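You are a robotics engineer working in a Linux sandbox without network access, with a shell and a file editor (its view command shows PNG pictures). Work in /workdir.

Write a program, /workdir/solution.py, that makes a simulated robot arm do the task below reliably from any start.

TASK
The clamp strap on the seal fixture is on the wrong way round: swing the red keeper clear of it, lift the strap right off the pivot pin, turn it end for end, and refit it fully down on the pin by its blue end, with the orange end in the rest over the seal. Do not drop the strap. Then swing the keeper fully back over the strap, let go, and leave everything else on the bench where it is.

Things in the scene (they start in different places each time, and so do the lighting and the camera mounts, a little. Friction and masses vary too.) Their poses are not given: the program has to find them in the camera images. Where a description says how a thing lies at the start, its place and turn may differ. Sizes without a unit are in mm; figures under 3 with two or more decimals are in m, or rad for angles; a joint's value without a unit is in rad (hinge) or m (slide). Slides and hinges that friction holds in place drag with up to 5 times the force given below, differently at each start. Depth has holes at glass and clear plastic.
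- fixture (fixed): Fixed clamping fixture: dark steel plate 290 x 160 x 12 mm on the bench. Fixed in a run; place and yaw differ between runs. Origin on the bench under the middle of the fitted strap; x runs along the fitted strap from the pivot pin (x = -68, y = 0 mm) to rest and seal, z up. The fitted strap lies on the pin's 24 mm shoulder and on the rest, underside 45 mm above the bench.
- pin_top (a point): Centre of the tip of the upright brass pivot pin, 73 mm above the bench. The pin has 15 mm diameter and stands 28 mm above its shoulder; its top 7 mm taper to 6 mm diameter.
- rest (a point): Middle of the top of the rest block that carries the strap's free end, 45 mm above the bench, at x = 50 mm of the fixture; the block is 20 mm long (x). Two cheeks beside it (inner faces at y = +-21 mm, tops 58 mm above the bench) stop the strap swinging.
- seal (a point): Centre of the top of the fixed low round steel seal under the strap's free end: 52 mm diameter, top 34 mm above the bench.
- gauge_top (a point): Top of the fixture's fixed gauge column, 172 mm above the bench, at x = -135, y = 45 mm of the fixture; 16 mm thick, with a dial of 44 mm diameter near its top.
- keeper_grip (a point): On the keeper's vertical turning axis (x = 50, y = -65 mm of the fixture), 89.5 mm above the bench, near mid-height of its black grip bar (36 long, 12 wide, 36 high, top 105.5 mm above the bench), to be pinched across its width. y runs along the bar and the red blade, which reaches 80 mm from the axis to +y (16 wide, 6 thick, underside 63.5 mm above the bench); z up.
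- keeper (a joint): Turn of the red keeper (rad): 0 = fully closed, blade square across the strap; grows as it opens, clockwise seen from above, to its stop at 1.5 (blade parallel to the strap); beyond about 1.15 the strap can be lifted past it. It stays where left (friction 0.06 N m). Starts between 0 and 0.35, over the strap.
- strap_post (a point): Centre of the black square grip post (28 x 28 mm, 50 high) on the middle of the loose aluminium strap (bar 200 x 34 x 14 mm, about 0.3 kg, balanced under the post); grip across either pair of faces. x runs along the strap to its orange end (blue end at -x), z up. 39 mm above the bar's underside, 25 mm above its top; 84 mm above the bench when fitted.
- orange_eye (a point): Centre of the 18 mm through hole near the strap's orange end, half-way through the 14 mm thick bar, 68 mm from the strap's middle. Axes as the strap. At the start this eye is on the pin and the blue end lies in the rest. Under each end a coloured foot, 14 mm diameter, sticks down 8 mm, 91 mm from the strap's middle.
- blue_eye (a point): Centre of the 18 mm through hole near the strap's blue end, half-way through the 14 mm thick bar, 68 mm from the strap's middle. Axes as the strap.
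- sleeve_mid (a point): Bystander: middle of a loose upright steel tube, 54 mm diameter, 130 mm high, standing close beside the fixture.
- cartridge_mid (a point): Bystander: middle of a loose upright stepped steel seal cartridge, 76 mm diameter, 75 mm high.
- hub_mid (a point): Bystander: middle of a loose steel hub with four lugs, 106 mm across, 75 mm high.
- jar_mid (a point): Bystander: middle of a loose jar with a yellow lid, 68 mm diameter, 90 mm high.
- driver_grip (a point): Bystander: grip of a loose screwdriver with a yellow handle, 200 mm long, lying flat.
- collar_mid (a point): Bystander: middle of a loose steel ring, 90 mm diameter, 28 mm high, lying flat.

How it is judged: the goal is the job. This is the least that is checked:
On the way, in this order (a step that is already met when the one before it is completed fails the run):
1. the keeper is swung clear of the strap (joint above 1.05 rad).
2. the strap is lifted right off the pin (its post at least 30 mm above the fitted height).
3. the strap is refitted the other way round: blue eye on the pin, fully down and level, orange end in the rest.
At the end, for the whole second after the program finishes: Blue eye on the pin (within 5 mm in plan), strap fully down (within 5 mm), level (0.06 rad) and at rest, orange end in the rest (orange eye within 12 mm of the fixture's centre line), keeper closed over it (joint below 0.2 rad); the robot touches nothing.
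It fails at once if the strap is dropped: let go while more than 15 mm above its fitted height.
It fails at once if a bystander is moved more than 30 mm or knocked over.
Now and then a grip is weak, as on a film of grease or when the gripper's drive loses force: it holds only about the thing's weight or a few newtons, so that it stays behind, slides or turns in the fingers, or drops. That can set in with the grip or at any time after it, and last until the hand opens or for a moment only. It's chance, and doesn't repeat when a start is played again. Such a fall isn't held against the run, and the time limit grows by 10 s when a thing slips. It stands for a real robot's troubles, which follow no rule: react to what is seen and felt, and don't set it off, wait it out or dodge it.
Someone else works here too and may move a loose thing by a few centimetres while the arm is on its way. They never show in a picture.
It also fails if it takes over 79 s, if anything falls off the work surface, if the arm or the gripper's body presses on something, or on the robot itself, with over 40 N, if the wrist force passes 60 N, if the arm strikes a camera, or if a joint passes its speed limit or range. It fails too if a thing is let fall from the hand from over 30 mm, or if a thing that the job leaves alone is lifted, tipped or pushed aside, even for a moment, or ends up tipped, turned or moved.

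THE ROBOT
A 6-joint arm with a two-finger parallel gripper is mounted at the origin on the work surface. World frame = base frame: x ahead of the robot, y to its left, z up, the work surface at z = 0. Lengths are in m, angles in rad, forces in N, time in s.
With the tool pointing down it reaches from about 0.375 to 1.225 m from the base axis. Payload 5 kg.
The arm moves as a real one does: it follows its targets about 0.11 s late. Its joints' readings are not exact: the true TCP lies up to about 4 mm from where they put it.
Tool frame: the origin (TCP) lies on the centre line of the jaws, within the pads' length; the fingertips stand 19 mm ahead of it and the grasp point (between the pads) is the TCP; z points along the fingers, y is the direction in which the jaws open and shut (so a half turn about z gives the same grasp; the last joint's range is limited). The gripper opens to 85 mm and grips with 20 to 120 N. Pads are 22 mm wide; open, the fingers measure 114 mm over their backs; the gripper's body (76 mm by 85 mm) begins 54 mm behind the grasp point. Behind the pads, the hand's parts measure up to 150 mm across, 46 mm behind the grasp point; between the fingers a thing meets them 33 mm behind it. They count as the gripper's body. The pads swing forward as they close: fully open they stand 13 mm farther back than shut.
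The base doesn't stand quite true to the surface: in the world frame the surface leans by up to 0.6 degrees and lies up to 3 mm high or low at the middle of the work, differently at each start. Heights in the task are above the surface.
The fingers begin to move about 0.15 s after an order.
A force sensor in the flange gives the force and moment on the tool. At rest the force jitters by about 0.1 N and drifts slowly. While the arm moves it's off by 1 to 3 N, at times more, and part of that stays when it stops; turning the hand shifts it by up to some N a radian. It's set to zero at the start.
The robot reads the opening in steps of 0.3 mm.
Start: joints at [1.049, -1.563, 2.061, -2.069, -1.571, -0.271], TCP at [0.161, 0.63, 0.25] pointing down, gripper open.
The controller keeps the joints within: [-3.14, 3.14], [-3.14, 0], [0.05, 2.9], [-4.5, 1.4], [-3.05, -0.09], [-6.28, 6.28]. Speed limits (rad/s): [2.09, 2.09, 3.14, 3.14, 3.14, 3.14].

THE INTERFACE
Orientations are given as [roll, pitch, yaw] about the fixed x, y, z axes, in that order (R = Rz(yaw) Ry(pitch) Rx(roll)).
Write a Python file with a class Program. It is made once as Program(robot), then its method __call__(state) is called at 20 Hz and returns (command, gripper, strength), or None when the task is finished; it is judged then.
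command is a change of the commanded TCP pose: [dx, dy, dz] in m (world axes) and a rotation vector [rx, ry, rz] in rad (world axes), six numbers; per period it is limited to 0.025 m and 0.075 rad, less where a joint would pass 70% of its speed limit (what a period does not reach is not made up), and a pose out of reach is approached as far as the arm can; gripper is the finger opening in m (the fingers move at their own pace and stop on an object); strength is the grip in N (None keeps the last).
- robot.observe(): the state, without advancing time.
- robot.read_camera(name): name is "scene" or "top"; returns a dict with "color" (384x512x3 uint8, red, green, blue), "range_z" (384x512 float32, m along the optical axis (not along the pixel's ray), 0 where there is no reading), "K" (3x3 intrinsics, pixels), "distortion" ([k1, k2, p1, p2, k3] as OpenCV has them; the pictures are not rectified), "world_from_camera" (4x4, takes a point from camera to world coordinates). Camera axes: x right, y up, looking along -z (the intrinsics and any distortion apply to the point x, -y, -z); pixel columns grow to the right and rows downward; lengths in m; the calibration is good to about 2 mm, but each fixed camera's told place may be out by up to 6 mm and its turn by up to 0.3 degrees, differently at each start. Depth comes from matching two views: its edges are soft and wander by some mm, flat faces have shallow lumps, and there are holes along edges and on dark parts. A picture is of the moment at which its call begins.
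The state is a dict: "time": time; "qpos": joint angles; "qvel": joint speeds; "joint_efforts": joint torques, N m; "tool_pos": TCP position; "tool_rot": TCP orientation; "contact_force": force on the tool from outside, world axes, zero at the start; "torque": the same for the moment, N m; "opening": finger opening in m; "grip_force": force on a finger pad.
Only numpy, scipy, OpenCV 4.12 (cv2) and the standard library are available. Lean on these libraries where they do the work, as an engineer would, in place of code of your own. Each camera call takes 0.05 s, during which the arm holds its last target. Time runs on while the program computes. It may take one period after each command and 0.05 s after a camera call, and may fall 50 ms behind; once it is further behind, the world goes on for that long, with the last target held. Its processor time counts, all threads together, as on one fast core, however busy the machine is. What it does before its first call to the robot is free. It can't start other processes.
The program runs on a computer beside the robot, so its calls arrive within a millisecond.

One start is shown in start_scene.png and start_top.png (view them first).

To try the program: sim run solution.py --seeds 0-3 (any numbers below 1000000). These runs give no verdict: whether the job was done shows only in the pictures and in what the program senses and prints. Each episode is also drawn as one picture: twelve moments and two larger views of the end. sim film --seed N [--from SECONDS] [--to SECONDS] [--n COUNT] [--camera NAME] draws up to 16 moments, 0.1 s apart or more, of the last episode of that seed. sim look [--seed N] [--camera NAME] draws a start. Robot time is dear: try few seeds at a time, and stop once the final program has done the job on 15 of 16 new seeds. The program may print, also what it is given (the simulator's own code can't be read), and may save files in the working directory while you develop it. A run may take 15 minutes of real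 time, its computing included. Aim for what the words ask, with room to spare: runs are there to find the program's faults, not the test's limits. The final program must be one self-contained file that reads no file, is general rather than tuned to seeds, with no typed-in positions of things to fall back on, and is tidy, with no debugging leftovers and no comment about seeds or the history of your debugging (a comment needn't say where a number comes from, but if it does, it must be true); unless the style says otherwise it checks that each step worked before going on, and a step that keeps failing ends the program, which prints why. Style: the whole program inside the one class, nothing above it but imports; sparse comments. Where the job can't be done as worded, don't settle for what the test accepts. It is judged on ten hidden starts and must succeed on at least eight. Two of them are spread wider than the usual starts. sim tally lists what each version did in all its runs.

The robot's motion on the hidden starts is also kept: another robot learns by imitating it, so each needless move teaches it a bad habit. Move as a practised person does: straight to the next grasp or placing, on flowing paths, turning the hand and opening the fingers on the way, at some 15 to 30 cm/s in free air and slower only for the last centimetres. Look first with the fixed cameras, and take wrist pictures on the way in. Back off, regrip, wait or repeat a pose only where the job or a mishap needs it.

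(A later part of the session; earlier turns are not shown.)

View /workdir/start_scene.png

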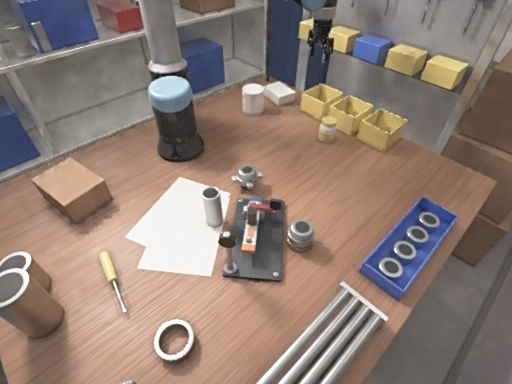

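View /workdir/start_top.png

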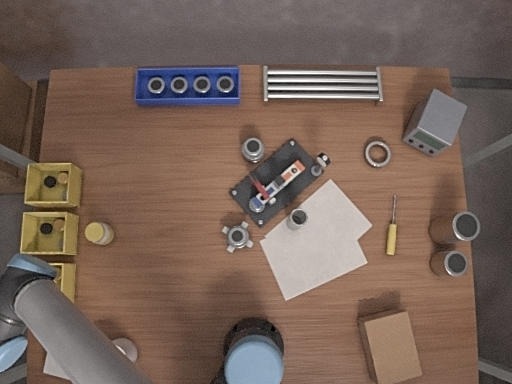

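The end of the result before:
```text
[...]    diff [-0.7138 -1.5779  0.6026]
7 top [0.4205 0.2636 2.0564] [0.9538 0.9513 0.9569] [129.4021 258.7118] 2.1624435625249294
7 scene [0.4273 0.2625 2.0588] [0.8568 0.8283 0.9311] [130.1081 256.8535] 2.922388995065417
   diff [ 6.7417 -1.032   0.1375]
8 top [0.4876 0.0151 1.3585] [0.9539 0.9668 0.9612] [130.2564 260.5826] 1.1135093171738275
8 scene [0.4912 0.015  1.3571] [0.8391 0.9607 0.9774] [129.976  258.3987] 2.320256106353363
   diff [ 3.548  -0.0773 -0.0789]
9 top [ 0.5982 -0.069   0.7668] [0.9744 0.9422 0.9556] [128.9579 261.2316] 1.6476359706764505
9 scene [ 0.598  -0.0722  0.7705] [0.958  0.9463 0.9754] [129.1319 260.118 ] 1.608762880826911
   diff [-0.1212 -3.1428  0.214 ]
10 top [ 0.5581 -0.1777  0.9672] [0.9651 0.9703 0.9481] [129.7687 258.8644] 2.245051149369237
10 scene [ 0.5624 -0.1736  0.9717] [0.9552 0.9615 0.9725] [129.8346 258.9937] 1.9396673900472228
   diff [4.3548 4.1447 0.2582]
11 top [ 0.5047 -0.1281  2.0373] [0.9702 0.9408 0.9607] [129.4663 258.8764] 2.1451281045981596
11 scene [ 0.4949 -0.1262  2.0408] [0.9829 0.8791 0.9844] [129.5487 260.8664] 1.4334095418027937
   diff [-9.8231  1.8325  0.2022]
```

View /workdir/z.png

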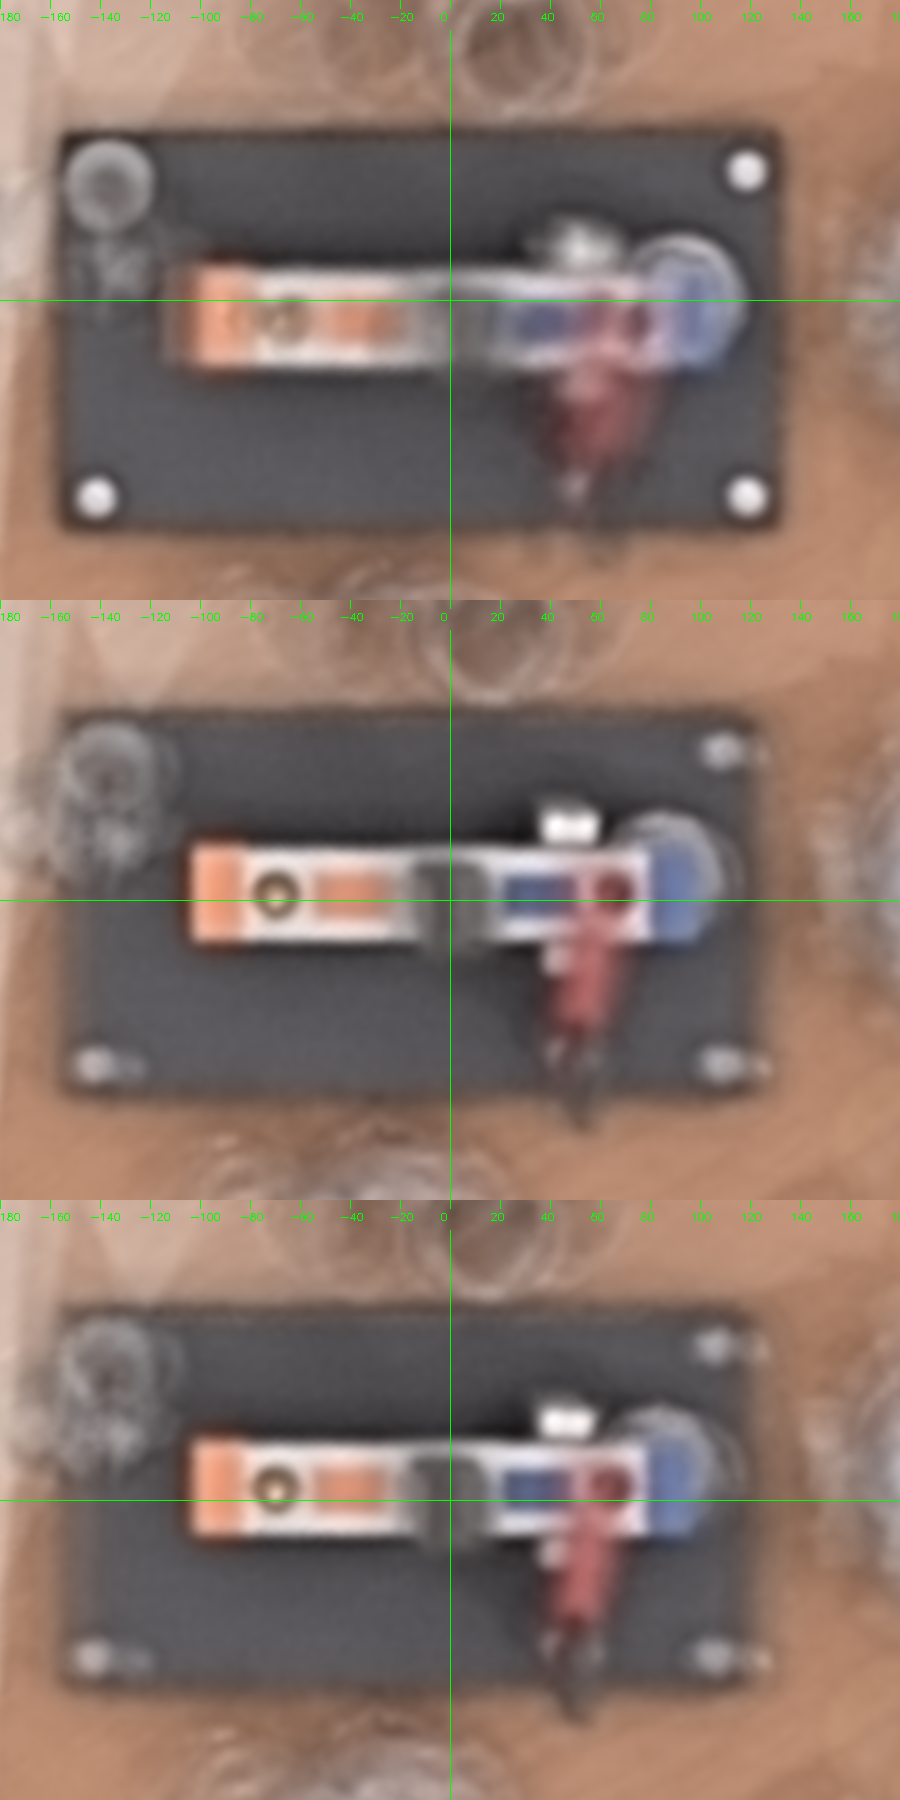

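```bash
cd /workdir; cat > solution.py <<'E'
import cv2
import numpy as np
from scipy.spatial.transform import Rotation


class Program:
    DT = 0.05
    KEEPER_AXIS = np.array([0.050, -0.065, 0.0])
    BOLTS = np.array([[0.120, 0.050], [0.120, -0.080], [-0.140, -0.080]])
    RELIEF = ((-0.01, -0.015, 0.145, 0.08, 0.012), (0, 0, 0.1, 0.017, 0.059),
              (0.05, 0, 0.01, 0.03, 0.058), (0.055, -0.03, 0.008, 0.04, 0.069),
              (0.05, -0.065, 0.007, 0.018, 0.1), (0, 0, 0.014, 0.014, 0.109),
              (-0.135, 0.045, 0.01, 0.02, 0.11))
    KEEPER_Z, POST_Z = 0.096, 0.089

    def __init__(self, robot):
        self.robot = robot
        self.rays = {}
        self.gap, self.strength = 0.085, 20.0
        self.script = self.run()

    def __call__(self, state):
        self.state = state
        try:
            step = next(self.script)
        except StopIteration:
            return None
        except RuntimeError as why:
            print("Stopped:", why)
            return None
        self.pos = self.pos + step[:3]
        self.rot = Rotation.from_rotvec(step[3:]) * self.rot
        return step, self.gap, self.strength

    def note(self, *a):
        pass

    def run(self):
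        self.pos = np.array(self.state["tool_pos"])
        self.rot = Rotation.from_euler("xyz", self.state["tool_rot"])
        angle = self.survey()
        o0 = self.origin.copy()
        self.gap = 0.046
        rot = self.nearest(np.pi / 2 - angle)
        goal = self.world(self.KEEPER_AXIS + [0, 0, self.KEEPER_Z])
        yield from self.travel(goal, rot, 0.215, overlap=0.65)
        yield from self.pinch()
        self.note("pinch", self.local(self.pos) - self.KEEPER_AXIS)
        yield from self.swing(angle - 1.42)
        self.note("swung", self.local(self.pos) - self.KEEPER_AXIS)
        self.origin = self.origin + self.frame.apply((self.local(self.pos) - self.KEEPER_AXIS) * [1, 1, 0])
        keeper_pose = self.pos, self.rot
        yield from self.release(0.040)
        self.gap = 0.052
        yield from self.travel(self.world([0, 0, self.POST_Z]), self.nearest(0), 0.145)
        yield from self.pinch()
        self.strength = 80
        yield from self.hold(3)
        self.note("post", self.local(self.pos))
        up = self.frame.apply([0, 0, 1])
        yield from self.glide([(0, 0.7, up * 0.112, None), (0.6, 2.4, None, up * np.pi)])
        self.note("top")
        yield from self.glide([(0, 0.6, -up * 0.078, None)])
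        self.note("over")
        zero = self.force()
        while self.local(self.pos)[2] > self.POST_Z - 0.004:
            f = self.force() - zero
            if f[2] > 8:
                break
            yield np.r_[self.comply(f) - up * 0.0015, 0, 0, 0]
        self.note("down", self.local(self.pos))
        yield from self.release(0.052)
        self.gap = 0.04
        self.gap = 0.052
        yield from self.travel(keeper_pose[0], self.nearest(np.pi / 2 - 1.42), 0.145)
        yield from self.pinch()
        yield from self.swing(1.42)
        self.note("closed", self.local(self.pos) - self.KEEPER_AXIS)
        yield from self.release(0.046)
        yield from self.glide([(0, 0.7, up * 0.1, None)])
        yield from self.hold(3)
        self.note("end")

    def world(self, p):
        return self.origin + self.frame.apply(p)

    def local(self, p):
        return self.frame.inv().apply(p - self.origin)

    def force(self):
        return np.array(self.state["contact_force"])

    def nearest(self, yaw):
        options = [self.frame * Rotation.from_euler("xz", [np.pi, yaw + k]) for k in (0, np.pi)]
        return min(options, key=lambda r: (r * self.rot.inv()).magnitude())

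    def hold(self, n):
        for _ in range(n):
            yield np.zeros(6)

    @staticmethod
    def ease(t, duration):
        ramp = min(0.35, duration / 2)
        area = lambda u: np.where(u < ramp, (u - ramp / np.pi * np.sin(np.pi * u / ramp)) / 2, u - ramp / 2)
        t = np.clip(t, 0, duration)
        whole = duration - ramp
        return np.where(t < duration / 2, area(t), whole - area(duration - t)) / whole

    def glide(self, legs):
        t = np.arange(0, max(leg[0] + leg[1] for leg in legs) + self.DT, self.DT)
        steps = np.zeros((len(t) - 1, 6))
        for start, duration, shift, turn in legs:
            share = np.diff(self.ease(t - start, duration))[:, None]
            if shift is not None:
                steps[:, :3] += share * shift
            if turn is not None:
                steps[:, 3:] += share * turn
        yield from steps

    @staticmethod
    def duration(distance, speed=0.3):
        return max(distance / speed + 0.35, 0.3) if distance > 0.35 * speed else max(1.18 * np.sqrt(distance / speed), 0.2)

    def travel(self, goal, rot, height, overlap=0.3):
        z = self.origin[2] + height
        rise, drop = z - self.pos[2], z - goal[2]
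        across = (goal - self.pos) * [1, 1, 0]
        turn = (rot * self.rot.inv()).as_rotvec()
        t_rise, t_drop = self.duration(abs(rise)), self.duration(drop, 0.2)
        t_across = max(self.duration(np.linalg.norm(across)), self.duration(np.linalg.norm(turn), 1.4))
        start = 0.6 * t_rise if rise > 0 else 0
        yield from self.glide([(0, t_rise if rise > 0 else t_across, np.array([0, 0, rise]), None), (start, t_across, across, turn),
                               (start + t_across - overlap * t_drop, t_drop, np.array([0, 0, -drop]), None)])

    def comply(self, f, gain=0.00006):
        f = f * [1, 1, 0]
        size = np.linalg.norm(f)
        return f / max(size, 1e-9) * min(gain * max(size - 1.0, 0), 0.0015)

    def pinch(self):
        self.gap, self.strength = 0.0, 20.0
        yield from self.hold(3)
        zero = self.zero = self.force()
        jaw = self.rot.apply([0, 1, 0])
        for _ in range(22):
            yield np.r_[self.comply(jaw * (jaw @ (self.force() - zero))), 0, 0, 0]

    def swing(self, turn):
        self.strength = 40
        up = self.frame.apply([0, 0, 1])
        for step in self.glide([(0, self.duration(abs(turn), 1.1), None, up * turn)]):
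            yield step + np.r_[self.comply(self.force() - self.zero), 0, 0, 0]
        for _ in range(10):
            yield np.r_[self.comply(self.force() - self.zero), 0, 0, 0]

    def release(self, gap):
        self.gap = gap
        yield from self.hold(7)

    def look(self, name):
        view = self.robot.read_camera(name)
        if name not in self.rays:
            grid = np.mgrid[:384, :512][::-1].reshape(2, -1).T.astype(np.float32)
            n = cv2.undistortPoints(grid[:, None], view["K"], view["distortion"])[:, 0]
            self.rays[name] = np.c_[n[:, 0], -n[:, 1], -np.ones(len(n))]
        depth, pose = view["range_z"].ravel(), view["world_from_camera"]
        view["points"] = (self.rays[name] * depth[:, None])[depth > 0] @ pose[:3, :3].T + pose[:3, 3]
        return view

    @staticmethod
    def project(view, points):
        pose, K = view["world_from_camera"], view["K"]
        p = (points - pose[:3, 3]) @ pose[:3, :3] * [1, -1, -1]
        n = p[..., :2] / p[..., 2:]
        n = n * (1 + view["distortion"][0] * (n * n).sum(-1, keepdims=True))
        return (n * [K[0, 0], K[1, 1]] + K[:2, 2]).astype(np.float32)

    def sample(self, view, points):
        return cv2.remap(view["color"], self.project(view, points), None, cv2.INTER_CUBIC).astype(np.float32)

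    @staticmethod
    def bench_plane(points):
        p = points[::7]
        p = p[(abs(p[:, 2]) < 0.03) & (abs(p[:, 0] - 0.55) < 0.33) & (abs(p[:, 1]) < 0.5)]
        A, keep = np.c_[p[:, :2], np.ones(len(p))], np.ones(len(p), bool)
        for band in (0.01, 0.006, 0.005, 0.005):
            plane = np.linalg.lstsq(A[keep], p[keep, 2], rcond=None)[0]
            keep = abs(A @ plane - p[:, 2]) < band
        return plane

    @staticmethod
    def on_plane(plane, pose):
        normal = np.array([-plane[0], -plane[1], 1.0])
        lean = Rotation.from_rotvec(np.cross([0, 0, 1], normal))
        return np.array([pose[0], pose[1], plane @ [pose[0], pose[1], 1]]), lean * Rotation.from_euler("z", pose[2])

    def match_relief(self, points, plane):
        cell, corner, shape = 0.01, np.array([0.1, -0.7]), (100, 140)
        height = np.clip(points[:, 2] - points[:, :2] @ plane[:2] - plane[2], 0, 0.11)
        ij = np.floor((points[:, :2] - corner) / cell).astype(int)
        keep = ((ij >= 0) & (ij < shape)).all(1)
        index = np.ravel_multi_index(ij[keep].T, shape)
        total, count = (np.bincount(index, w, shape[0] * shape[1]).reshape(shape) for w in (height[keep], None))
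        relief = (total / np.maximum(count, 1)).astype(np.float32)
        X, Y = (np.mgrid[:111, :111] - 55) * cell / 3
        best = (-1,)
        for yaw in np.arange(60) * np.pi / 30:
            x, y = X * np.cos(yaw) + Y * np.sin(yaw), Y * np.cos(yaw) - X * np.sin(yaw)
            model = np.zeros(X.shape, np.float32)
            for cx, cy, hx, hy, z in self.RELIEF:
                model[(abs(x - cx) <= hx) & (abs(y - cy) <= hy)] = z
            model = cv2.blur(model, (5, 5))[1::3, 1::3]
            mask = (model > 0.002).astype(np.float32)
            model = (model - model[mask > 0].mean()) * mask
            spread = cv2.filter2D(relief ** 2, -1, mask) - cv2.filter2D(relief, -1, mask) ** 2 / mask.sum()
            score = cv2.filter2D(relief, -1, model / np.linalg.norm(model)) / np.sqrt(np.maximum(spread, 0) + 0.012)
            at = np.unravel_index(score.argmax(), shape)
            best = max(best, (score[at], *(corner + (np.array(at) + 0.5) * cell), yaw))
        self.note("relief", best)
        return np.array(best[1:])

    def match_bolts(self, view, plane, pose):
        origin, frame = self.on_plane(plane, pose)
        grid = np.moveaxis(np.mgrid[-34:35, -34:35], 0, -1) * 0.001
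        radius = np.hypot(*np.mgrid[-12:13, -12:13])
        head = cv2.GaussianBlur((radius < 7).astype(np.float32), (0, 0), 1.5)
        found, scores = [], []
        for bolt in self.BOLTS:
            patch = np.dstack([grid + bolt, np.full(radius.size and grid.shape[:2], 0.016)]) @ frame.as_matrix().T + origin
            score = cv2.matchTemplate(self.sample(view, patch).min(2), head, cv2.TM_CCOEFF_NORMED,
                                      mask=(radius < 12.5).astype(np.float32))
            i, j = np.unravel_index(np.nan_to_num(score).argmax(), score.shape)
            found.append(patch[i + 12, j + 12, :2])
            scores.append(score[i, j])
        found = np.array(found)
        a, b = self.BOLTS - self.BOLTS.mean(0), found - found.mean(0)
        yaw = np.arctan2((a[:, 0] * b[:, 1] - a[:, 1] * b[:, 0]).sum(), (a * b).sum())
        turn = np.array([[np.cos(yaw), -np.sin(yaw)], [np.sin(yaw), np.cos(yaw)]])
        self.note("bolts", scores, abs(a @ turn.T - b).max())
        if abs(a @ turn.T - b).max() > 0.003:
            return None
        return np.r_[found.mean(0) - turn @ self.BOLTS.mean(0), pose[2] + (yaw - pose[2] + np.pi) % (2 * np.pi) - np.pi]

    def keeper_angle(self, view, origin, frame):
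        angles = np.arange(-0.2, 1.7, 0.01)[:, None]
        along, side = (g.ravel() for g in np.mgrid[0.026:0.078:0.002, -0.008:0.0081:0.002])
        blade = np.dstack([along * np.sin(angles) + side * np.cos(angles), along * np.cos(angles) - side * np.sin(angles),
                           np.full((len(angles), len(along)), 0.0695)])
        r, g, b = np.moveaxis(self.sample(view, (blade + self.KEEPER_AXIS) @ frame.as_matrix().T + origin), -1, 0)
        red = np.maximum(r - g - 2 * np.maximum(g - b, 0), 0).mean(1)
        self.note("keeper", angles[red.argmax(), 0], red.max())
        return angles[red.argmax(), 0]

    def survey(self):
        views = {name: self.look(name) for name in ("top", "scene")}
        planes = {name: self.bench_plane(view["points"]) for name, view in views.items()}
        rough = self.match_relief(views["top"]["points"], planes["top"])
        top = self.match_bolts(views["top"], planes["top"], rough)
        scene = self.match_bolts(views["scene"], planes["scene"], top)
        if scene is None:
            scene = top
        self.note("poses", top, scene)
        self.seen = {"top": self.on_plane(planes["top"], top), "scene": self.on_plane(planes["scene"], scene)}
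        self.origin, self.frame = self.on_plane((planes["top"] + planes["scene"]) / 2, (top + scene) / 2)
        self.origin[2] *= 0.6
        return self.keeper_angle(views["top"], *self.seen["top"])
E
cat > dev.py <<'E'
import numpy as np, pickle, os, time
ns={}
exec(open('/workdir/solution.py').read(),ns)
np.set_printoptions(precision=4,suppress=True,linewidth=160)
class Program(ns['Program']):
    SNAP=('post','top','over','end')
    def __init__(s,r):
        super().__init__(r); s.log=[]; s.notes=[]; s.views=[]; s.tag=None
    def note(s,*a):
        print('%.2f'%s.state['time'],*a); s.notes.append((s.state['time'],a))
        if a[0] in s.SNAP:
            for n in ('scene','top'): s.views.append((a[0],n,s.robot.read_camera(n),s.state))
    def look(s,n):
        v=super().look(n)
        if s.tag is None: s.tag='%05d'%(abs(v['world_from_camera'][0,3])*1e7%1e5); print('tag',s.tag)
        s.views.append(('look',n,{k:v[k] for k in ('color','range_z','K','distortion','world_from_camera')},s.state)); return v
    def __call__(s,st):
        o=super().__call__(st)
        s.log.append((st,s.pos,s.rot.as_rotvec(),s.gap,s.strength))
        if o is None: pickle.dump(dict(log=s.log,notes=s.notes,views=s.views,origin=s.origin,frame=s.frame,seen=s.seen),open(f'/workdir/logs/{s.tag}.pkl','wb'))
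        return o
E
cat > show.py <<'E'
import sys,pickle,numpy as np
from scipy.spatial.transform import Rotation as R
d=pickle.load(open(f'logs/{sys.argv[1]}.pkl','rb'));a,b=float(sys.argv[2]),float(sys.argv[3]);n=int(sys.argv[4]) if len(sys.argv)>4 else 1
F=d['frame'].inv();o=d['origin']
f=lambda v,p='%6.1f':' '.join(p%x for x in v)
for st,p,r,g,s in d['log'][::n]:
    if a<=st['time']<=b:
        y=(F*R.from_euler('xyz',st['tool_rot'])).as_euler('xyz')[2]
        print('%5.2f'%st['time'],f(F.apply(p-o)*1e3),'|',f(F.apply(st['tool_pos']-o)*1e3),'%5.2f'%y,'|F',f(F.apply(st['contact_force']),'%5.1f'),'|M',f(F.apply(st['torque']),'%5.2f'),'| %4.1f %4.1f'%(st['opening']*1e3,st['grip_force']))
E
mkdir -p logs; time sim run dev.py --seeds 0-1; ls pics logs
```

```text
seed 0: ran (21.8 s, 0.1 s of it while the program computed)
  peaks (forces smoothed over 0.04 s; joint_speed as a share of its limit): {'wrist_N': 23.56, 'joint_speed': 0.47}
  printed:
    tag 17228
    0.00 relief (np.float32(0.85378146), np.float64(0.555), np.float64(-0.004999999999999893), np.float64(0.7330382858376184))
    0.00 bolts [np.float32(0.9490743), np.float32(0.965013), np.float32(0.937763)] 0.00022112590808950894
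    0.00 bolts [np.float32(0.90767765), np.float32(0.9029389), np.float32(0.9610691)] 0.0011518628090490257
    0.00 poses [ 0.5533 -0.0018  0.7453] [ 0.5455 -0.0029  0.7453]
    0.00 keeper 0.19000000000000034 55.470085
    4.80 pinch [-0.0002  0.      0.096 ]
    6.80 swung [-0.0031  0.0033  0.096 ]
    9.90 post [ 0.    -0.     0.089]
    13.00 top
    13.70 over
    14.15 down [-0.      0.      0.1125]
    19.20 closed [ 0.0041 -0.0033  0.096 ]
    20.40 end
seed 1: ran (21.49 s, 0.09 s of it while the program computed)
  peaks (forces smoothed over 0.04 s; joint_speed as a share of its limit): {'wrist_N': 22.13, 'joint_speed': 0.47}
  printed:
    tag 44607
    0.00 relief (np.float32(0.8604581), np.float64(0.535), np.float64(0.05500000000000005), np.float64(2.3038346126325147))
    0.00 bolts [np.float32(0.9795944), np.float32(0.97135496), np.float32(0.96673137)] 6.335450794431319e-05
    0.00 bolts [np.float32(0.93588525), np.float32(0.61329186), np.float32(0.9747275)] 0.002432379899795195
    0.00 poses [0.5321 0.0489 2.3346] [0.5369 0.0391 2.333 ]
    0.00 keeper 0.19000000000000034 40.363247
    4.29 pinch [-0.0011  0.0002  0.096 ]
    6.29 swung [-0.0014  0.0009  0.096 ]
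    9.39 post [-0.    -0.     0.089]
    12.49 top
    13.19 over
    13.84 down [-0.     -0.0004  0.1065]
    18.89 closed [ 0.0007 -0.      0.096 ]
    20.09 end
seed 0 drawn, picture: /workdir/pics/film_14_0.png
seed 1 drawn, picture: /workdir/pics/film_14_1.png
2 run
logs:
17228.pkl
44607.pkl

pics:
film_14_0.png
film_14_1.png

real	1m28.369s
user	0m0.069s
sys	0m0.048s
```

```bash
cd /workdir; python3 show.py 17228 2.9 21 2
```

View /workdir/pics/film_14_0.png

```text
 2.90   56.7  -40.0  180.8 |   62.6    4.7  207.6  1.31 |F  -6.5   3.2   1.9 |M  0.15  0.21 -0.01 | 46.0  0.0
 3.00   54.3  -59.9  160.2 |   59.1  -24.7  191.4  1.34 |F  -9.4   2.6   1.5 |M  0.04  0.23 -0.01 | 46.0  0.0
 3.10   53.3  -67.4  139.9 |   56.0  -48.9  171.5  1.36 |F  -5.2   3.3   0.9 |M -0.09  0.26 -0.01 | 46.0  0.0
 3.20   53.2  -68.1  120.1 |   54.1  -62.8  151.0  1.37 |F  -8.3   2.7   0.1 |M -0.06  0.27 -0.01 | 46.0  0.0
 3.30   53.2  -68.2  104.5 |   53.4  -67.2  130.9  1.38 |F  -7.5   3.2  -0.5 |M  0.07  0.25 -0.01 | 46.0  0.0
 3.40   53.1  -68.3   97.1 |   53.2  -68.0  113.0  1.38 |F  -8.1   4.3  -0.1 |M  0.15  0.25 -0.01 | 46.0  0.0
 3.50   53.1  -68.3   96.0 |   53.0  -68.0  101.5  1.38 |F  -6.5   4.5  -1.4 |M  0.16  0.24 -0.01 | 46.0  0.0
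 3.60   53.1  -68.3   96.0 |   53.0  -68.0   96.9  1.38 |F  -7.5   4.8  -0.9 |M  0.15  0.24 -0.01 | 46.0  0.0
 3.70   53.1  -68.3   96.0 |   53.1  -68.2   96.1  1.38 |F  -7.3   4.4  -0.0 |M  0.14  0.24 -0.01 | 46.0  0.0
 3.80   53.1  -68.3   96.0 |   53.1  -68.3   96.0  1.38 |F  -7.3   4.3  -0.2 |M  0.14  0.24  0.00 | 32.6  0.0
 3.90   53.1  -68.3   96.0 |   53.1  -68.3   96.0  1.38 |F  -7.5   4.0  -0.3 |M  0.14  0.24  0.00 | 17.7  0.0
 4.00   52.6  -68.2   96.0 |   53.0  -68.3   96.0  1.38 |F -10.6   6.7   3.8 |M  0.68  1.08 -0.02 | 11.7 24.6
 4.10   52.7  -68.2   96.0 |   52.9  -68.2   96.1  1.38 |F  -4.1   3.7  -1.4 |M -0.02 -0.71 -0.02 | 11.7 23.7
 4.20   53.1  -68.3   96.0 |   52.9  -68.2   96.1  1.38 |F  -3.7   3.8  -1.4 |M -0.04 -0.75 -0.02 | 11.7 23.7
 4.30   53.1  -68.3   96.0 |   53.0  -68.2   96.0  1.38 |F  -7.6   6.1   2.6 |M  0.63  0.34 -0.03 | 11.7 24.2
 4.40   53.0  -68.2   96.0 |   53.1  -68.2   96.1  1.38 |F  -9.5   7.1   4.0 |M  0.83  0.80 -0.02 | 11.7 24.5
 4.50   52.9  -68.2   96.0 |   53.0  -68.2   96.1  1.38 |F  -7.8   6.0   2.6 |M  0.62  0.41 -0.02 | 11.7 24.3
 4.60   52.9  -68.2   96.0 |   53.0  -68.2   96.1  1.38 |F  -6.9   5.1   1.2 |M  0.35  0.21 -0.02 | 11.7 24.2
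 4.70   52.9  -68.2   96.0 |   53.0  -68.2   96.1  1.38 |F  -7.1   5.3   1.3 |M  0.32  0.20 -0.02 | 11.7 24.2
 4.80   52.9  -68.2   96.0 |   53.0  -68.2   96.1  1.38 |F  -6.9   4.9   1.0 |M  0.32  0.20 -0.03 | 11.7 24.2
 4.90   52.9  -68.2   96.0 |   53.0  -68.2   96.1  1.38 |F  -7.6   5.6   2.6 |M  0.52  0.36  0.04 | 11.2 46.9
 5.00   52.9  -68.2   96.0 |   52.9  -68.2   96.1  1.37 |F  -8.6   5.4   3.3 |M  0.50  0.62  0.14 | 11.2 47.0
 5.10   52.5  -68.0   96.0 |   52.8  -68.2   96.1  1.32 |F -11.7   7.0   4.6 |M  0.73  1.47  0.16 | 11.2 47.3
 5.20   51.9  -67.8   96.0 |   52.5  -68.1   96.1  1.24 |F -12.9   5.5   5.6 |M  0.75  1.99  0.16 | 11.2 47.5
 5.30   51.7  -67.8   96.0 |   52.1  -67.9   96.1  1.14 |F  -8.8   4.4   4.3 |M  0.55  1.46  0.16 | 11.2 47.2
 5.40   51.5  -67.5   96.0 |   51.7  -67.8   96.1  1.03 |F  -9.6   8.7   6.7 |M  1.36  1.87  0.19 | 11.2 47.7
 5.50   51.0  -67.1   96.0 |   51.3  -67.5   96.1  0.92 |F -13.5   9.1  11.4 |M  1.90  2.87  0.18 | 11.2 48.2
 5.60   50.7  -66.8   96.0 |   51.0  -67.2   96.1  0.81 |F -10.1   6.6   9.4 |M  1.34  2.41  0.17 | 11.2 47.8
 5.70   50.6  -66.7   96.0 |   50.6  -66.9   96.1  0.70 |F  -8.2   5.5   9.2 |M  1.36  2.13  0.18 | 11.2 47.8
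 5.80   50.4  -66.4   96.0 |   50.4  -66.6   96.0  0.59 |F  -9.8   8.6  13.8 |M  2.55  2.92  0.19 | 11.2 48.5
 5.90   50.0  -65.9   96.0 |   50.1  -66.2   96.0  0.48 |F -12.2  10.1  18.3 |M  3.38  3.44  0.19 | 11.2 49.1
 6.00   49.9  -65.5   96.0 |   49.9  -65.8   96.0  0.37 |F  -6.2   8.1  15.2 |M  2.89  2.58  0.18 | 11.2 48.6
 6.10   50.0  -65.3   96.0 |   49.7  -65.3   96.0  0.27 |F  -5.7   7.4  14.2 |M  2.79  2.39  0.16 | 11.2 48.5
 6.20   50.0  -65.0   96.0 |   49.7  -65.0   96.0  0.19 |F  -7.6   7.1  15.6 |M  3.01  2.71  0.15 | 11.2 48.8
 6.30   50.0  -65.0   96.0 |   49.7  -64.8   96.0  0.16 |F  -8.3   5.2  13.9 |M  2.56  2.78  0.14 | 11.2 48.6
 6.40   50.0  -65.0   96.0 |   49.7  -64.8   96.0  0.15 |F  -7.0   3.6  12.1 |M  2.14  2.55  0.12 | 11.2 48.3
 6.50   50.0  -65.0   96.0 |   49.7  -64.7   96.0  0.15 |F  -6.3   3.6  12.2 |M  2.11  2.51  0.13 | 11.2 48.3
 6.60   50.0  -65.0   96.0 |   49.7  -64.7   96.0  0.15 |F  -6.8   3.5  12.6 |M  2.17  2.56  0.12 | 11.2 48.3
 6.70   50.0  -65.0   96.0 |   49.7  -64.8   96.0  0.15 |F  -7.0   4.0  12.8 |M  2.24  2.62  0.13 | 11.2 48.4
 6.80   50.0  -65.0   96.0 |   49.7  -64.8   96.0  0.15 |F  -6.9   4.1  13.2 |M  2.26  2.63  0.13 | 11.2 48.4
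 6.90   50.0  -65.0   96.0 |   49.7  -64.7   96.0  0.15 |F  -7.5   4.0  13.2 |M  2.25  2.63  0.13 | 11.2 48.4
 7.00   50.0  -65.0   96.0 |   49.8  -64.8   96.0  0.15 |F   2.5  -3.7   0.1 |M -0.14 -0.10 -0.02 | 17.1  0.0
 7.10   50.0  -65.0   96.0 |   50.0  -65.0   96.0  0.15 |F   2.2  -3.8  -0.1 |M -0.14 -0.08 -0.03 | 32.1  0.0
 7.20   50.0  -65.0   98.7 |   50.0  -65.0   96.0  0.15 |F   2.2  -3.9  -0.4 |M -0.15 -0.07 -0.02 | 40.0  0.0
 7.30   50.1  -64.9  112.7 |   49.9  -64.9   97.2  0.15 |F   1.9  -4.2  -1.7 |M -0.15 -0.07 -0.02 | 40.0  0.0
 7.40   50.1  -64.7  132.5 |   49.8  -64.6  105.5  0.15 |F   1.9  -3.6  -0.8 |M -0.15 -0.06 -0.02 | 51.7  0.0
 7.50   48.3  -62.2  144.0 |   50.0  -64.7  122.1  0.15 |F   1.9  -3.7   0.1 |M -0.16 -0.09 -0.03 | 52.0  0.0
 7.60   39.5  -50.7  145.3 |   49.4  -63.8  137.6  0.15 |F   2.9  -4.9   0.5 |M -0.29 -0.19 -0.02 | 52.0  0.0
 7.70   24.5  -31.2  145.2 |   44.0  -56.8  144.2  0.13 |F   3.4  -5.3  -0.3 |M -0.37 -0.23 -0.03 | 52.0  0.0
 7.80    9.8  -12.0  145.1 |   32.2  -41.4  145.4  0.10 |F   3.8  -5.0   0.2 |M -0.26 -0.14 -0.02 | 52.0  0.0
 7.90    1.7   -1.5  144.2 |   17.6  -22.4  145.3  0.05 |F   2.8  -3.4   0.9 |M -0.08 -0.01 -0.03 | 52.0  0.0
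 8.00    0.2    0.4  137.2 |    6.5   -7.7  144.7  0.02 |F   0.5  -3.7   0.5 |M  0.01  0.05 -0.04 | 52.0  0.0
 8.10    0.1    0.3  122.2 |    1.7   -1.4  140.8  0.00 |F   2.3  -4.8   2.0 |M -0.09 -0.02 -0.04 | 52.0  0.0
 8.20    0.1    0.1  104.8 |    0.6   -0.2  130.0  0.00 |F   1.7  -4.4   1.6 |M -0.17 -0.06 -0.03 | 52.0  0.0
 8.30    0.0    0.0   92.9 |    0.3   -0.1  114.1  0.00 |F   2.4  -6.4   0.1 |M -0.18 -0.07 -0.03 | 52.0  0.0
 8.40    0.0    0.0   89.1 |    0.0    0.1   99.6  0.00 |F   1.7  -5.8   0.1 |M -0.17 -0.08 -0.03 | 52.0  0.0
 8.50    0.0   -0.0   89.0 |   -0.1    0.2   91.6 -0.00 |F   2.5  -5.5  -0.6 |M -0.19 -0.09 -0.04 | 52.0  0.0
 8.60    0.0   -0.0   89.0 |   -0.1    0.2   89.3 -0.00 |F   2.1  -5.6   0.0 |M -0.19 -0.07 -0.04 | 52.0  0.0
 8.70    0.0   -0.0   89.0 |   -0.0    0.1   89.0 -0.00 |F   2.2  -5.6   0.1 |M -0.18 -0.08 -0.03 | 46.2  0.0
 8.80    0.0   -0.0   89.0 |   -0.0    0.0   89.0 -0.00 |F   2.1  -5.6   0.3 |M -0.19 -0.08 -0.04 | 31.3  0.0
 8.90    0.0   -0.0   89.0 |    0.0   -0.0   89.1 -0.00 |F   2.0  -5.4   1.0 |M -0.19 -0.12 -0.05 | 27.7 22.6
 9.00    0.0   -0.0   89.0 |    0.0   -0.1   89.1 -0.00 |F   2.1  -5.5   1.0 |M -0.17 -0.13 -0.04 | 27.7 22.6
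 9.10    0.0   -0.0   89.0 |    0.0   -0.1   89.1 -0.00 |F   2.4  -5.2   1.1 |M -0.16 -0.13 -0.04 | 27.7 22.6
 9.20    0.0   -0.0   89.0 |    0.0   -0.0   89.1 -0.00 |F   2.2  -5.5   0.9 |M -0.16 -0.13 -0.05 | 27.7 22.6
 9.30    0.0   -0.0   89.0 |    0.0   -0.1   89.1 -0.00 |F   2.2  -5.6   1.1 |M -0.17 -0.12 -0.05 | 27.7 22.6
 9.40    0.0   -0.0   89.0 |    0.0   -0.1   89.1 -0.00 |F   2.3  -5.8   1.0 |M -0.16 -0.13 -0.04 | 27.7 22.6
 9.50    0.0   -0.0   89.0 |    0.0   -0.0   89.1  0.00 |F   1.9  -5.4   0.9 |M -0.16 -0.14 -0.04 | 27.7 22.6
 9.60    0.0   -0.0   89.0 |    0.0   -0.1   89.1 -0.00 |F   2.2  -5.6   1.2 |M -0.16 -0.14 -0.05 | 27.7 22.6
 9.70    0.0   -0.0   89.0 |    0.0   -0.1   89.1 -0.00 |F   2.0  -5.5   1.3 |M -0.15 -0.14 -0.04 | 27.7 22.6
 9.80    0.0   -0.0   89.0 |    0.1   -0.2   89.2 -0.00 |F   2.4  -5.7   2.4 |M -0.31 -0.14 -0.04 | 27.2 79.3
 9.90    0.0   -0.0   89.3 |    0.1   -0.2   89.2 -0.00 |F   2.3  -5.6   2.4 |M -0.24 -0.14 -0.03 | 27.2 79.3
10.10    0.0   -0.0   95.6 |    0.0   -0.1   89.3 -0.00 |F   2.2  -6.0  -3.1 |M -0.25 -0.13 -0.04 | 27.2 78.7
10.20    0.0   -0.0  115.1 |   -0.3    0.4   92.1 -0.00 |F   2.0  -5.0  -6.5 |M -0.19 -0.05 -0.03 | 27.2 78.8
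10.30    0.0   -0.0  145.0 |   -0.4    0.6  104.7 -0.00 |F   1.7  -6.1  -6.0 |M -0.19 -0.06 -0.03 | 27.2 78.8
10.40    0.0   -0.0  174.9 |   -0.2    0.3  128.8 -0.00 |F   2.0  -4.3  -4.8 |M -0.20 -0.07 -0.04 | 27.2 78.8
10.50    0.0   -0.0  194.4 |    0.1   -0.1  158.4 -0.00 |F   2.0  -6.4  -1.7 |M -0.20 -0.07 -0.04 | 27.2 78.8
10.60    0.0   -0.0  200.7 |    0.2   -0.3  183.1  0.00 |F   2.4  -6.7  -1.4 |M -0.21 -0.07 -0.03 | 27.2 78.8
10.70    0.0   -0.0  201.0 |    0.2   -0.3  196.5  0.00 |F   2.6  -6.5  -1.3 |M -0.18 -0.07 -0.03 | 27.2 78.8
10.80    0.0   -0.0  201.0 |    0.1   -0.0  200.2  0.02 |F   1.0  -5.4  -3.7 |M -0.18 -0.06 -0.04 | 27.2 78.8
10.90    0.0   -0.0  201.0 |   -0.1    0.2  200.7  0.08 |F   2.3  -5.6  -4.3 |M -0.17 -0.07 -0.04 | 27.2 78.8
11.00    0.0   -0.0  201.0 |   -0.1    0.2  200.7  0.20 |F   2.0  -4.0  -5.0 |M -0.13 -0.06 -0.02 | 27.2 78.7
11.10    0.0   -0.0  201.0 |   -0.1    0.2  200.7  0.34 |F   0.4  -3.2  -4.8 |M -0.09 -0.03 -0.01 | 27.2 78.7
11.20    0.0   -0.0  201.0 |   -0.1    0.2  200.7  0.49 |F   0.5   0.8  -5.1 |M -0.03 -0.02  0.00 | 27.2 78.7
11.30    0.0   -0.0  201.0 |   -0.1    0.2  200.7  0.64 |F  -1.5   0.4  -3.6 |M  0.01  0.02  0.00 | 27.2 78.7
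11.40    0.0   -0.0  201.0 |   -0.1    0.2  200.7  0.79 |F  -1.9   1.1  -4.7 |M  0.04  0.04  0.00 | 27.2 78.7
11.50    0.0   -0.0  201.0 |   -0.1    0.2  200.7  0.94 |F  -3.0   2.5  -6.6 |M  0.08  0.09  0.00 | 27.2 78.7
11.60    0.0   -0.0  201.0 |   -0.1    0.2  200.7  1.09 |F  -4.8   3.8  -4.2 |M  0.11  0.14  0.00 | 27.2 78.7
11.70    0.0   -0.0  201.0 |   -0.1    0.2  200.7  1.24 |F  -6.6   3.6  -4.0 |M  0.12  0.18 -0.00 | 27.2 78.8
11.80    0.0   -0.0  201.0 |   -0.1    0.2  200.7  1.39 |F  -7.3   4.4  -3.9 |M  0.13  0.22 -0.01 | 27.2 78.8
11.90    0.0   -0.0  201.0 |   -0.1    0.2  200.7  1.54 |F  -8.7   3.2  -4.5 |M  0.13  0.28 -0.01 | 27.2 78.8
12.00    0.0   -0.0  201.0 |   -0.1    0.2  200.7  1.69 |F -10.7   3.2  -5.1 |M  0.12  0.34 -0.03 | 27.2 78.8
12.10    0.0   -0.0  201.0 |   -0.1    0.2  200.7  1.84 |F -12.1   3.6  -5.1 |M  0.12  0.39 -0.04 | 27.2 78.8
12.20    0.0   -0.0  201.0 |   -0.1    0.2  200.7  1.99 |F -13.7   2.3  -3.1 |M  0.11  0.43 -0.05 | 27.2 78.8
12.30    0.0   -0.0  201.0 |   -0.1    0.2  200.7  2.14 |F -14.8   2.9  -4.9 |M  0.07  0.48 -0.06 | 27.2 78.8
12.40    0.0   -0.0  201.0 |   -0.1    0.2  200.7  2.29 |F -16.5   2.5  -5.3 |M  0.04  0.52 -0.08 | 27.2 78.8
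12.50    0.0   -0.0  201.0 |   -0.1    0.2  200.7  2.44 |F -16.2   1.0  -4.4 |M -0.01  0.54 -0.09 | 27.2 78.8
12.60    0.0   -0.0  201.0 |   -0.1    0.2  200.7  2.59 |F -16.7  -0.9  -3.6 |M -0.06  0.59 -0.12 | 27.2 78.8
12.70    0.0   -0.0  201.0 |   -0.1    0.2  200.7  2.74 |F -19.4  -3.5  -4.3 |M -0.10  0.60 -0.13 | 27.2 78.8
12.80    0.0   -0.0  201.0 |   -0.1    0.2  200.7  2.88 |F -19.0  -3.5  -4.2 |M -0.15  0.61 -0.13 | 27.2 78.8
12.90    0.0   -0.0  201.0 |   -0.1    0.2  200.7  3.00 |F -19.1  -5.3  -4.6 |M -0.19  0.63 -0.14 | 27.2 78.8
13.00    0.0   -0.0  200.7 |   -0.1    0.2  200.7  3.06 |F -19.3  -6.8  -4.2 |M -0.21  0.62 -0.15 | 27.2 78.8
13.20    0.0   -0.0  193.9 |   -0.1    0.2  200.5  3.08 |F -18.9  -6.3  -3.2 |M -0.21  0.63 -0.16 | 27.2 78.8
13.30    0.0   -0.0  174.7 |    0.0   -0.0  197.1  3.09 |F -18.9  -7.0  -2.5 |M -0.21  0.63 -0.16 | 27.2 78.8
13.40    0.0   -0.0  149.3 |    0.2   -0.2  184.3  3.09 |F -18.8  -6.5  -1.6 |M -0.21  0.64 -0.16 | 27.2 78.8
13.50    0.0   -0.0  130.1 |    0.2   -0.2  162.4  3.09 |F -19.1  -5.5  -3.8 |M -0.23  0.62 -0.15 | 27.2 78.8
13.60    0.0   -0.0  123.3 |   -0.1    0.2  140.3  3.09 |F -19.2  -5.9  -6.6 |M -0.22  0.64 -0.16 | 27.2 78.8
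13.70    0.0   -0.0  121.5 |   -0.3    0.5  127.2  3.09 |F -19.1  -6.5  -5.5 |M -0.22  0.63 -0.16 | 27.2 78.8
13.90    0.0   -0.0  118.5 |   -0.1    0.3  122.2  3.09 |F -19.5  -6.1  -2.7 |M -0.22  0.62 -0.16 | 27.2 78.8
14.00   -0.0    0.0  115.5 |   -0.1    0.2  119.8  3.09 |F -18.8  -5.8  -2.7 |M -0.22  0.62 -0.15 | 27.2 78.8
14.10   -0.0    0.0  112.5 |   -0.1    0.2  116.9  3.09 |F -18.8  -5.0   2.1 |M -0.08  0.81 -0.17 | 27.2 79.2
14.20   -0.0    0.0  112.5 |    0.4   -0.6  114.9  3.09 |F -16.6  -4.1  18.3 |M  0.52  1.17 -0.33 | 27.2 82.1
14.30   -0.0    0.0  112.5 |    0.5   -0.9  113.8  3.09 |F -18.2  -5.2  18.7 |M  0.03  1.82 -0.22 | 27.2 82.2
14.40   -0.0    0.0  112.5 |    0.0    0.0  112.6  3.09 |F -19.1  -6.5  -0.3 |M -0.13  0.65 -0.16 | 40.5  0.2
14.50   -0.0    0.0  112.9 |   -0.0    0.1  112.5  3.09 |F -19.0  -5.8  -0.1 |M -0.12  0.63 -0.15 | 52.0  0.2
14.60    0.0    0.1  121.7 |   -0.1    0.2  112.7  3.09 |F -18.8  -5.9  -0.6 |M -0.14  0.63 -0.16 | 52.0  0.2
14.70    0.1    0.2  137.5 |   -0.2    0.4  117.1  3.09 |F -19.1  -6.0  -2.6 |M -0.10  0.64 -0.16 | 52.0  0.2
14.80    2.2   -2.4  144.8 |   -0.0    0.4  129.2  3.09 |F -19.5  -5.7   0.0 |M -0.08  0.66 -0.16 | 52.0  0.2
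14.90   11.3  -14.2  145.1 |    1.3   -1.2  140.5  3.09 |F -20.9  -5.2   0.4 |M -0.08  0.74 -0.16 | 52.0  0.0
15.00   26.5  -33.9  145.2 |    7.0   -8.5  144.4  3.11 |F -21.4  -4.8  -0.4 |M -0.01  0.79 -0.17 | 52.0  0.0
15.10   41.1  -52.8  145.3 |   18.8  -23.9  145.3 -3.14 |F -19.0  -4.5   1.1 |M -0.15  0.72 -0.17 | 52.0  0.0
15.20   48.8  -62.9  144.7 |   33.2  -42.7  145.5 -3.10 |F -19.1  -8.5  -0.3 |M -0.37  0.58 -0.17 | 52.0  0.0
15.30   50.1  -64.7  138.0 |   44.2  -57.1  145.2 -3.07 |F -18.8  -8.5  -0.1 |M -0.45  0.51 -0.17 | 52.0  0.0
15.40   50.1  -64.8  123.5 |   49.0  -63.4  141.5 -3.05 |F -18.8  -8.5   1.9 |M -0.35  0.57 -0.17 | 52.0  0.0
15.50   50.0  -64.9  107.6 |   50.1  -64.8  131.1 -3.05 |F -19.0  -8.7   1.9 |M -0.29  0.62 -0.17 | 52.0  0.0
15.60   50.0  -65.0   98.0 |   50.1  -64.9  116.0 -3.05 |F -19.1  -9.2   0.3 |M -0.27  0.64 -0.17 | 52.0  0.0
15.70   50.0  -65.0   96.0 |   50.0  -64.8  103.4 -3.05 |F -18.9  -7.9  -0.4 |M -0.28  0.64 -0.16 | 52.0  0.0
15.80   50.0  -65.0   96.0 |   49.9  -64.8   97.4 -3.05 |F -18.8  -7.6  -0.6 |M -0.27  0.64 -0.17 | 52.0  0.0
15.90   50.0  -65.0   96.0 |   49.9  -64.9   96.1 -3.05 |F -19.0  -7.8   0.1 |M -0.27  0.64 -0.18 | 52.0  0.0
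16.00   50.0  -65.0   96.0 |   50.0  -65.0   96.0 -3.05 |F -18.8  -7.8   0.3 |M -0.27  0.64 -0.17 | 46.2  0.0
16.10   50.0  -65.0   96.0 |   50.0  -65.0   96.0 -3.05 |F -18.6  -7.8   0.6 |M -0.26  0.64 -0.17 | 31.3  0.0
16.20   50.0  -65.0   96.0 |   50.0  -65.0   96.0 -3.05 |F -19.1  -7.7   0.1 |M -0.27  0.64 -0.17 | 16.3  0.0
16.30   49.9  -64.0   96.0 |   50.1  -64.6   96.0 -3.05 |F -19.5   0.0   7.8 |M  2.10  0.68 -0.00 | 12.0 19.2
16.40   49.8  -64.0   96.0 |   50.0  -64.3   96.0 -3.05 |F -16.8  -9.7  -2.0 |M -0.70 -0.15 -0.05 | 11.7 19.2
16.50   49.9  -64.6   96.0 |   50.0  -64.2   96.1 -3.05 |F -15.1 -12.8  -5.3 |M -1.51 -0.47 -0.05 | 11.7 19.4
16.60   50.0  -64.7   96.0 |   50.0  -64.4   96.0 -3.05 |F -17.5  -7.3   1.0 |M  0.03  0.13 -0.04 | 11.7 20.1
16.70   49.9  -64.5   96.0 |   50.0  -64.5   96.0 -3.05 |F -19.0  -4.3   3.7 |M  0.82  0.54 -0.05 | 11.7 20.5
16.80   49.9  -64.4   96.0 |   50.0  -64.4   96.0 -3.05 |F -18.2  -6.3   2.2 |M  0.29  0.39 -0.05 | 11.7 20.3
16.90   49.9  -64.4   96.0 |   50.0  -64.4   96.0 -3.05 |F -16.9  -8.0  -0.1 |M -0.20  0.08 -0.04 | 11.7 20.0
17.00   49.9  -64.4   96.0 |   50.0  -64.4   96.0 -3.05 |F -16.9  -8.1  -0.1 |M -0.21 -0.01 -0.04 | 11.7 20.0
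17.10   50.0  -64.4   96.0 |   50.1  -64.4   96.1 -3.05 |F -17.3  -6.4   2.2 |M  0.28  0.23 -0.10 | 11.2 46.2
17.20   50.0  -64.4   96.0 |   50.1  -64.3   96.1 -3.04 |F -18.4  -7.0   2.6 |M  0.30  0.40 -0.30 | 11.2 45.9
17.30   50.0  -64.4   96.0 |   50.1  -64.4   96.1 -3.02 |F -18.6  -8.6   0.6 |M -0.31  0.32 -0.32 | 11.2 45.6
17.40   50.1  -64.8   96.0 |   50.1  -64.6   96.1 -2.95 |F -17.1 -13.2  -3.4 |M -1.40 -0.05 -0.34 | 11.2 45.0
17.50   50.4  -65.6   96.0 |   50.2  -64.9   96.1 -2.86 |F -16.3 -14.6  -3.8 |M -1.55 -0.01 -0.36 | 11.2 44.8
17.60   50.5  -66.0   96.0 |   50.3  -65.4   96.1 -2.75 |F -17.9 -11.4  -0.3 |M -0.39  0.59 -0.36 | 11.2 45.5
17.70   50.6  -66.2   96.0 |   50.5  -65.8   96.1 -2.64 |F -18.8  -9.6   3.2 |M  0.20  0.68 -0.34 | 11.2 46.0
17.80   50.9  -66.7   96.0 |   50.7  -66.1   96.1 -2.53 |F -14.3 -13.5   1.0 |M -0.38 -0.09 -0.36 | 11.2 45.6
17.90   51.5  -67.3   96.0 |   50.9  -66.5   96.1 -2.42 |F -12.8 -12.3   0.7 |M -0.05 -0.14 -0.35 | 11.2 45.6
18.00   51.8  -67.4   96.0 |   51.3  -66.8   96.1 -2.31 |F -16.9  -6.9   7.5 |M  1.47  0.99 -0.34 | 11.2 46.8
18.10   51.9  -67.4   96.0 |   51.7  -67.1   96.1 -2.20 |F -17.2  -9.3   7.1 |M  1.23  1.02 -0.34 | 11.2 46.7
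18.20   52.4  -67.9   96.0 |   51.9  -67.2   96.1 -2.09 |F -12.7 -13.3   1.6 |M  0.42 -0.12 -0.35 | 11.2 46.0
18.30   53.2  -68.4   96.0 |   52.3  -67.5   96.1 -1.98 |F -10.6 -11.2   6.3 |M  1.27  0.16 -0.34 | 11.2 46.4
18.40   53.6  -68.2   96.0 |   52.8  -67.7   96.0 -1.87 |F -15.5  -4.6  13.7 |M  2.86  1.72 -0.33 | 11.2 47.7
18.50   53.7  -68.0   96.0 |   53.2  -67.8   96.0 -1.76 |F -17.9  -5.2  14.0 |M  2.75  2.30 -0.32 | 11.2 47.8
18.60   54.0  -68.0   96.0 |   53.5  -67.8   96.0 -1.68 |F -14.4  -8.2   9.7 |M  1.61  1.64 -0.32 | 11.2 47.1
18.70   54.4  -68.2   96.0 |   53.7  -67.8   96.0 -1.64 |F -15.5  -9.8  10.2 |M  1.59  2.20 -0.30 | 11.2 47.2
18.80   54.3  -68.2   96.0 |   53.8  -67.8   96.0 -1.63 |F -21.0  -5.9  15.4 |M  2.52  3.72 -0.29 | 11.2 48.1
18.90   54.0  -68.0   96.0 |   53.9  -67.8   96.0 -1.63 |F -21.5  -6.0  15.9 |M  2.56  3.82 -0.29 | 11.2 48.1
19.00   54.0  -68.1   96.0 |   53.8  -67.8   96.0 -1.63 |F -19.0  -9.0  12.4 |M  1.79  3.01 -0.30 | 11.2 47.7
19.10   54.1  -68.2   96.0 |   53.7  -67.8   96.0 -1.63 |F -17.6  -9.4  11.7 |M  1.68  2.82 -0.30 | 11.2 47.6
19.20   54.1  -68.3   96.0 |   53.7  -67.9   96.0 -1.63 |F -18.9  -7.5  14.0 |M  2.25  3.12 -0.30 | 11.2 47.7
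19.30   54.1  -68.3   96.0 |   53.8  -67.9   96.0 -1.63 |F -19.7  -6.2  15.0 |M  2.48  3.30 -0.29 | 11.2 47.8
19.40   54.1  -68.3   96.0 |   53.9  -68.0   96.0 -1.63 |F  -9.0 -16.9  -0.3 |M -0.57  0.26 -0.19 | 17.1  0.0
19.50   54.1  -68.3   96.0 |   54.1  -68.3   96.0 -1.63 |F  -8.7 -16.6   0.1 |M -0.57  0.28 -0.19 | 32.1  0.0
19.60   54.1  -68.3   97.8 |   54.1  -68.3   96.0 -1.63 |F  -8.3 -16.8   0.1 |M -0.58  0.28 -0.18 | 45.4  0.0
19.70   54.1  -68.3  109.1 |   54.1  -68.2   96.8 -1.63 |F  -8.5 -17.0  -1.6 |M -0.58  0.29 -0.18 | 46.0  0.0
19.80   54.1  -68.3  131.9 |   53.9  -68.0  103.2 -1.63 |F  -8.4 -16.0  -2.4 |M -0.58  0.28 -0.18 | 46.0  0.0
19.90   54.1  -68.3  160.0 |   53.9  -68.0  119.9 -1.63 |F -10.5 -16.0  -1.8 |M -0.57  0.28 -0.18 | 46.0  0.0
20.00   54.1  -68.3  182.9 |   54.1  -68.3  145.0 -1.63 |F  -7.8 -17.1  -1.3 |M -0.57  0.28 -0.18 | 46.0  0.0
20.10   54.1  -68.3  194.2 |   54.3  -68.6  170.3 -1.63 |F  -9.1 -18.7   0.6 |M -0.60  0.28 -0.18 | 46.0  0.0
20.20   54.1  -68.3  196.0 |   54.4  -68.7  187.7 -1.63 |F  -8.8 -17.2   1.9 |M -0.57  0.28 -0.18 | 46.0  0.0
20.30   54.1  -68.3  196.0 |   54.4  -68.6  194.6 -1.63 |F  -8.3 -16.7   0.8 |M -0.57  0.29 -0.18 | 46.0  0.0
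20.40   54.1  -68.3  196.0 |   54.2  -68.4  195.9 -1.63 |F  -8.8 -16.9  -0.3 |M -0.58  0.28 -0.18 | 46.0  0.0
```

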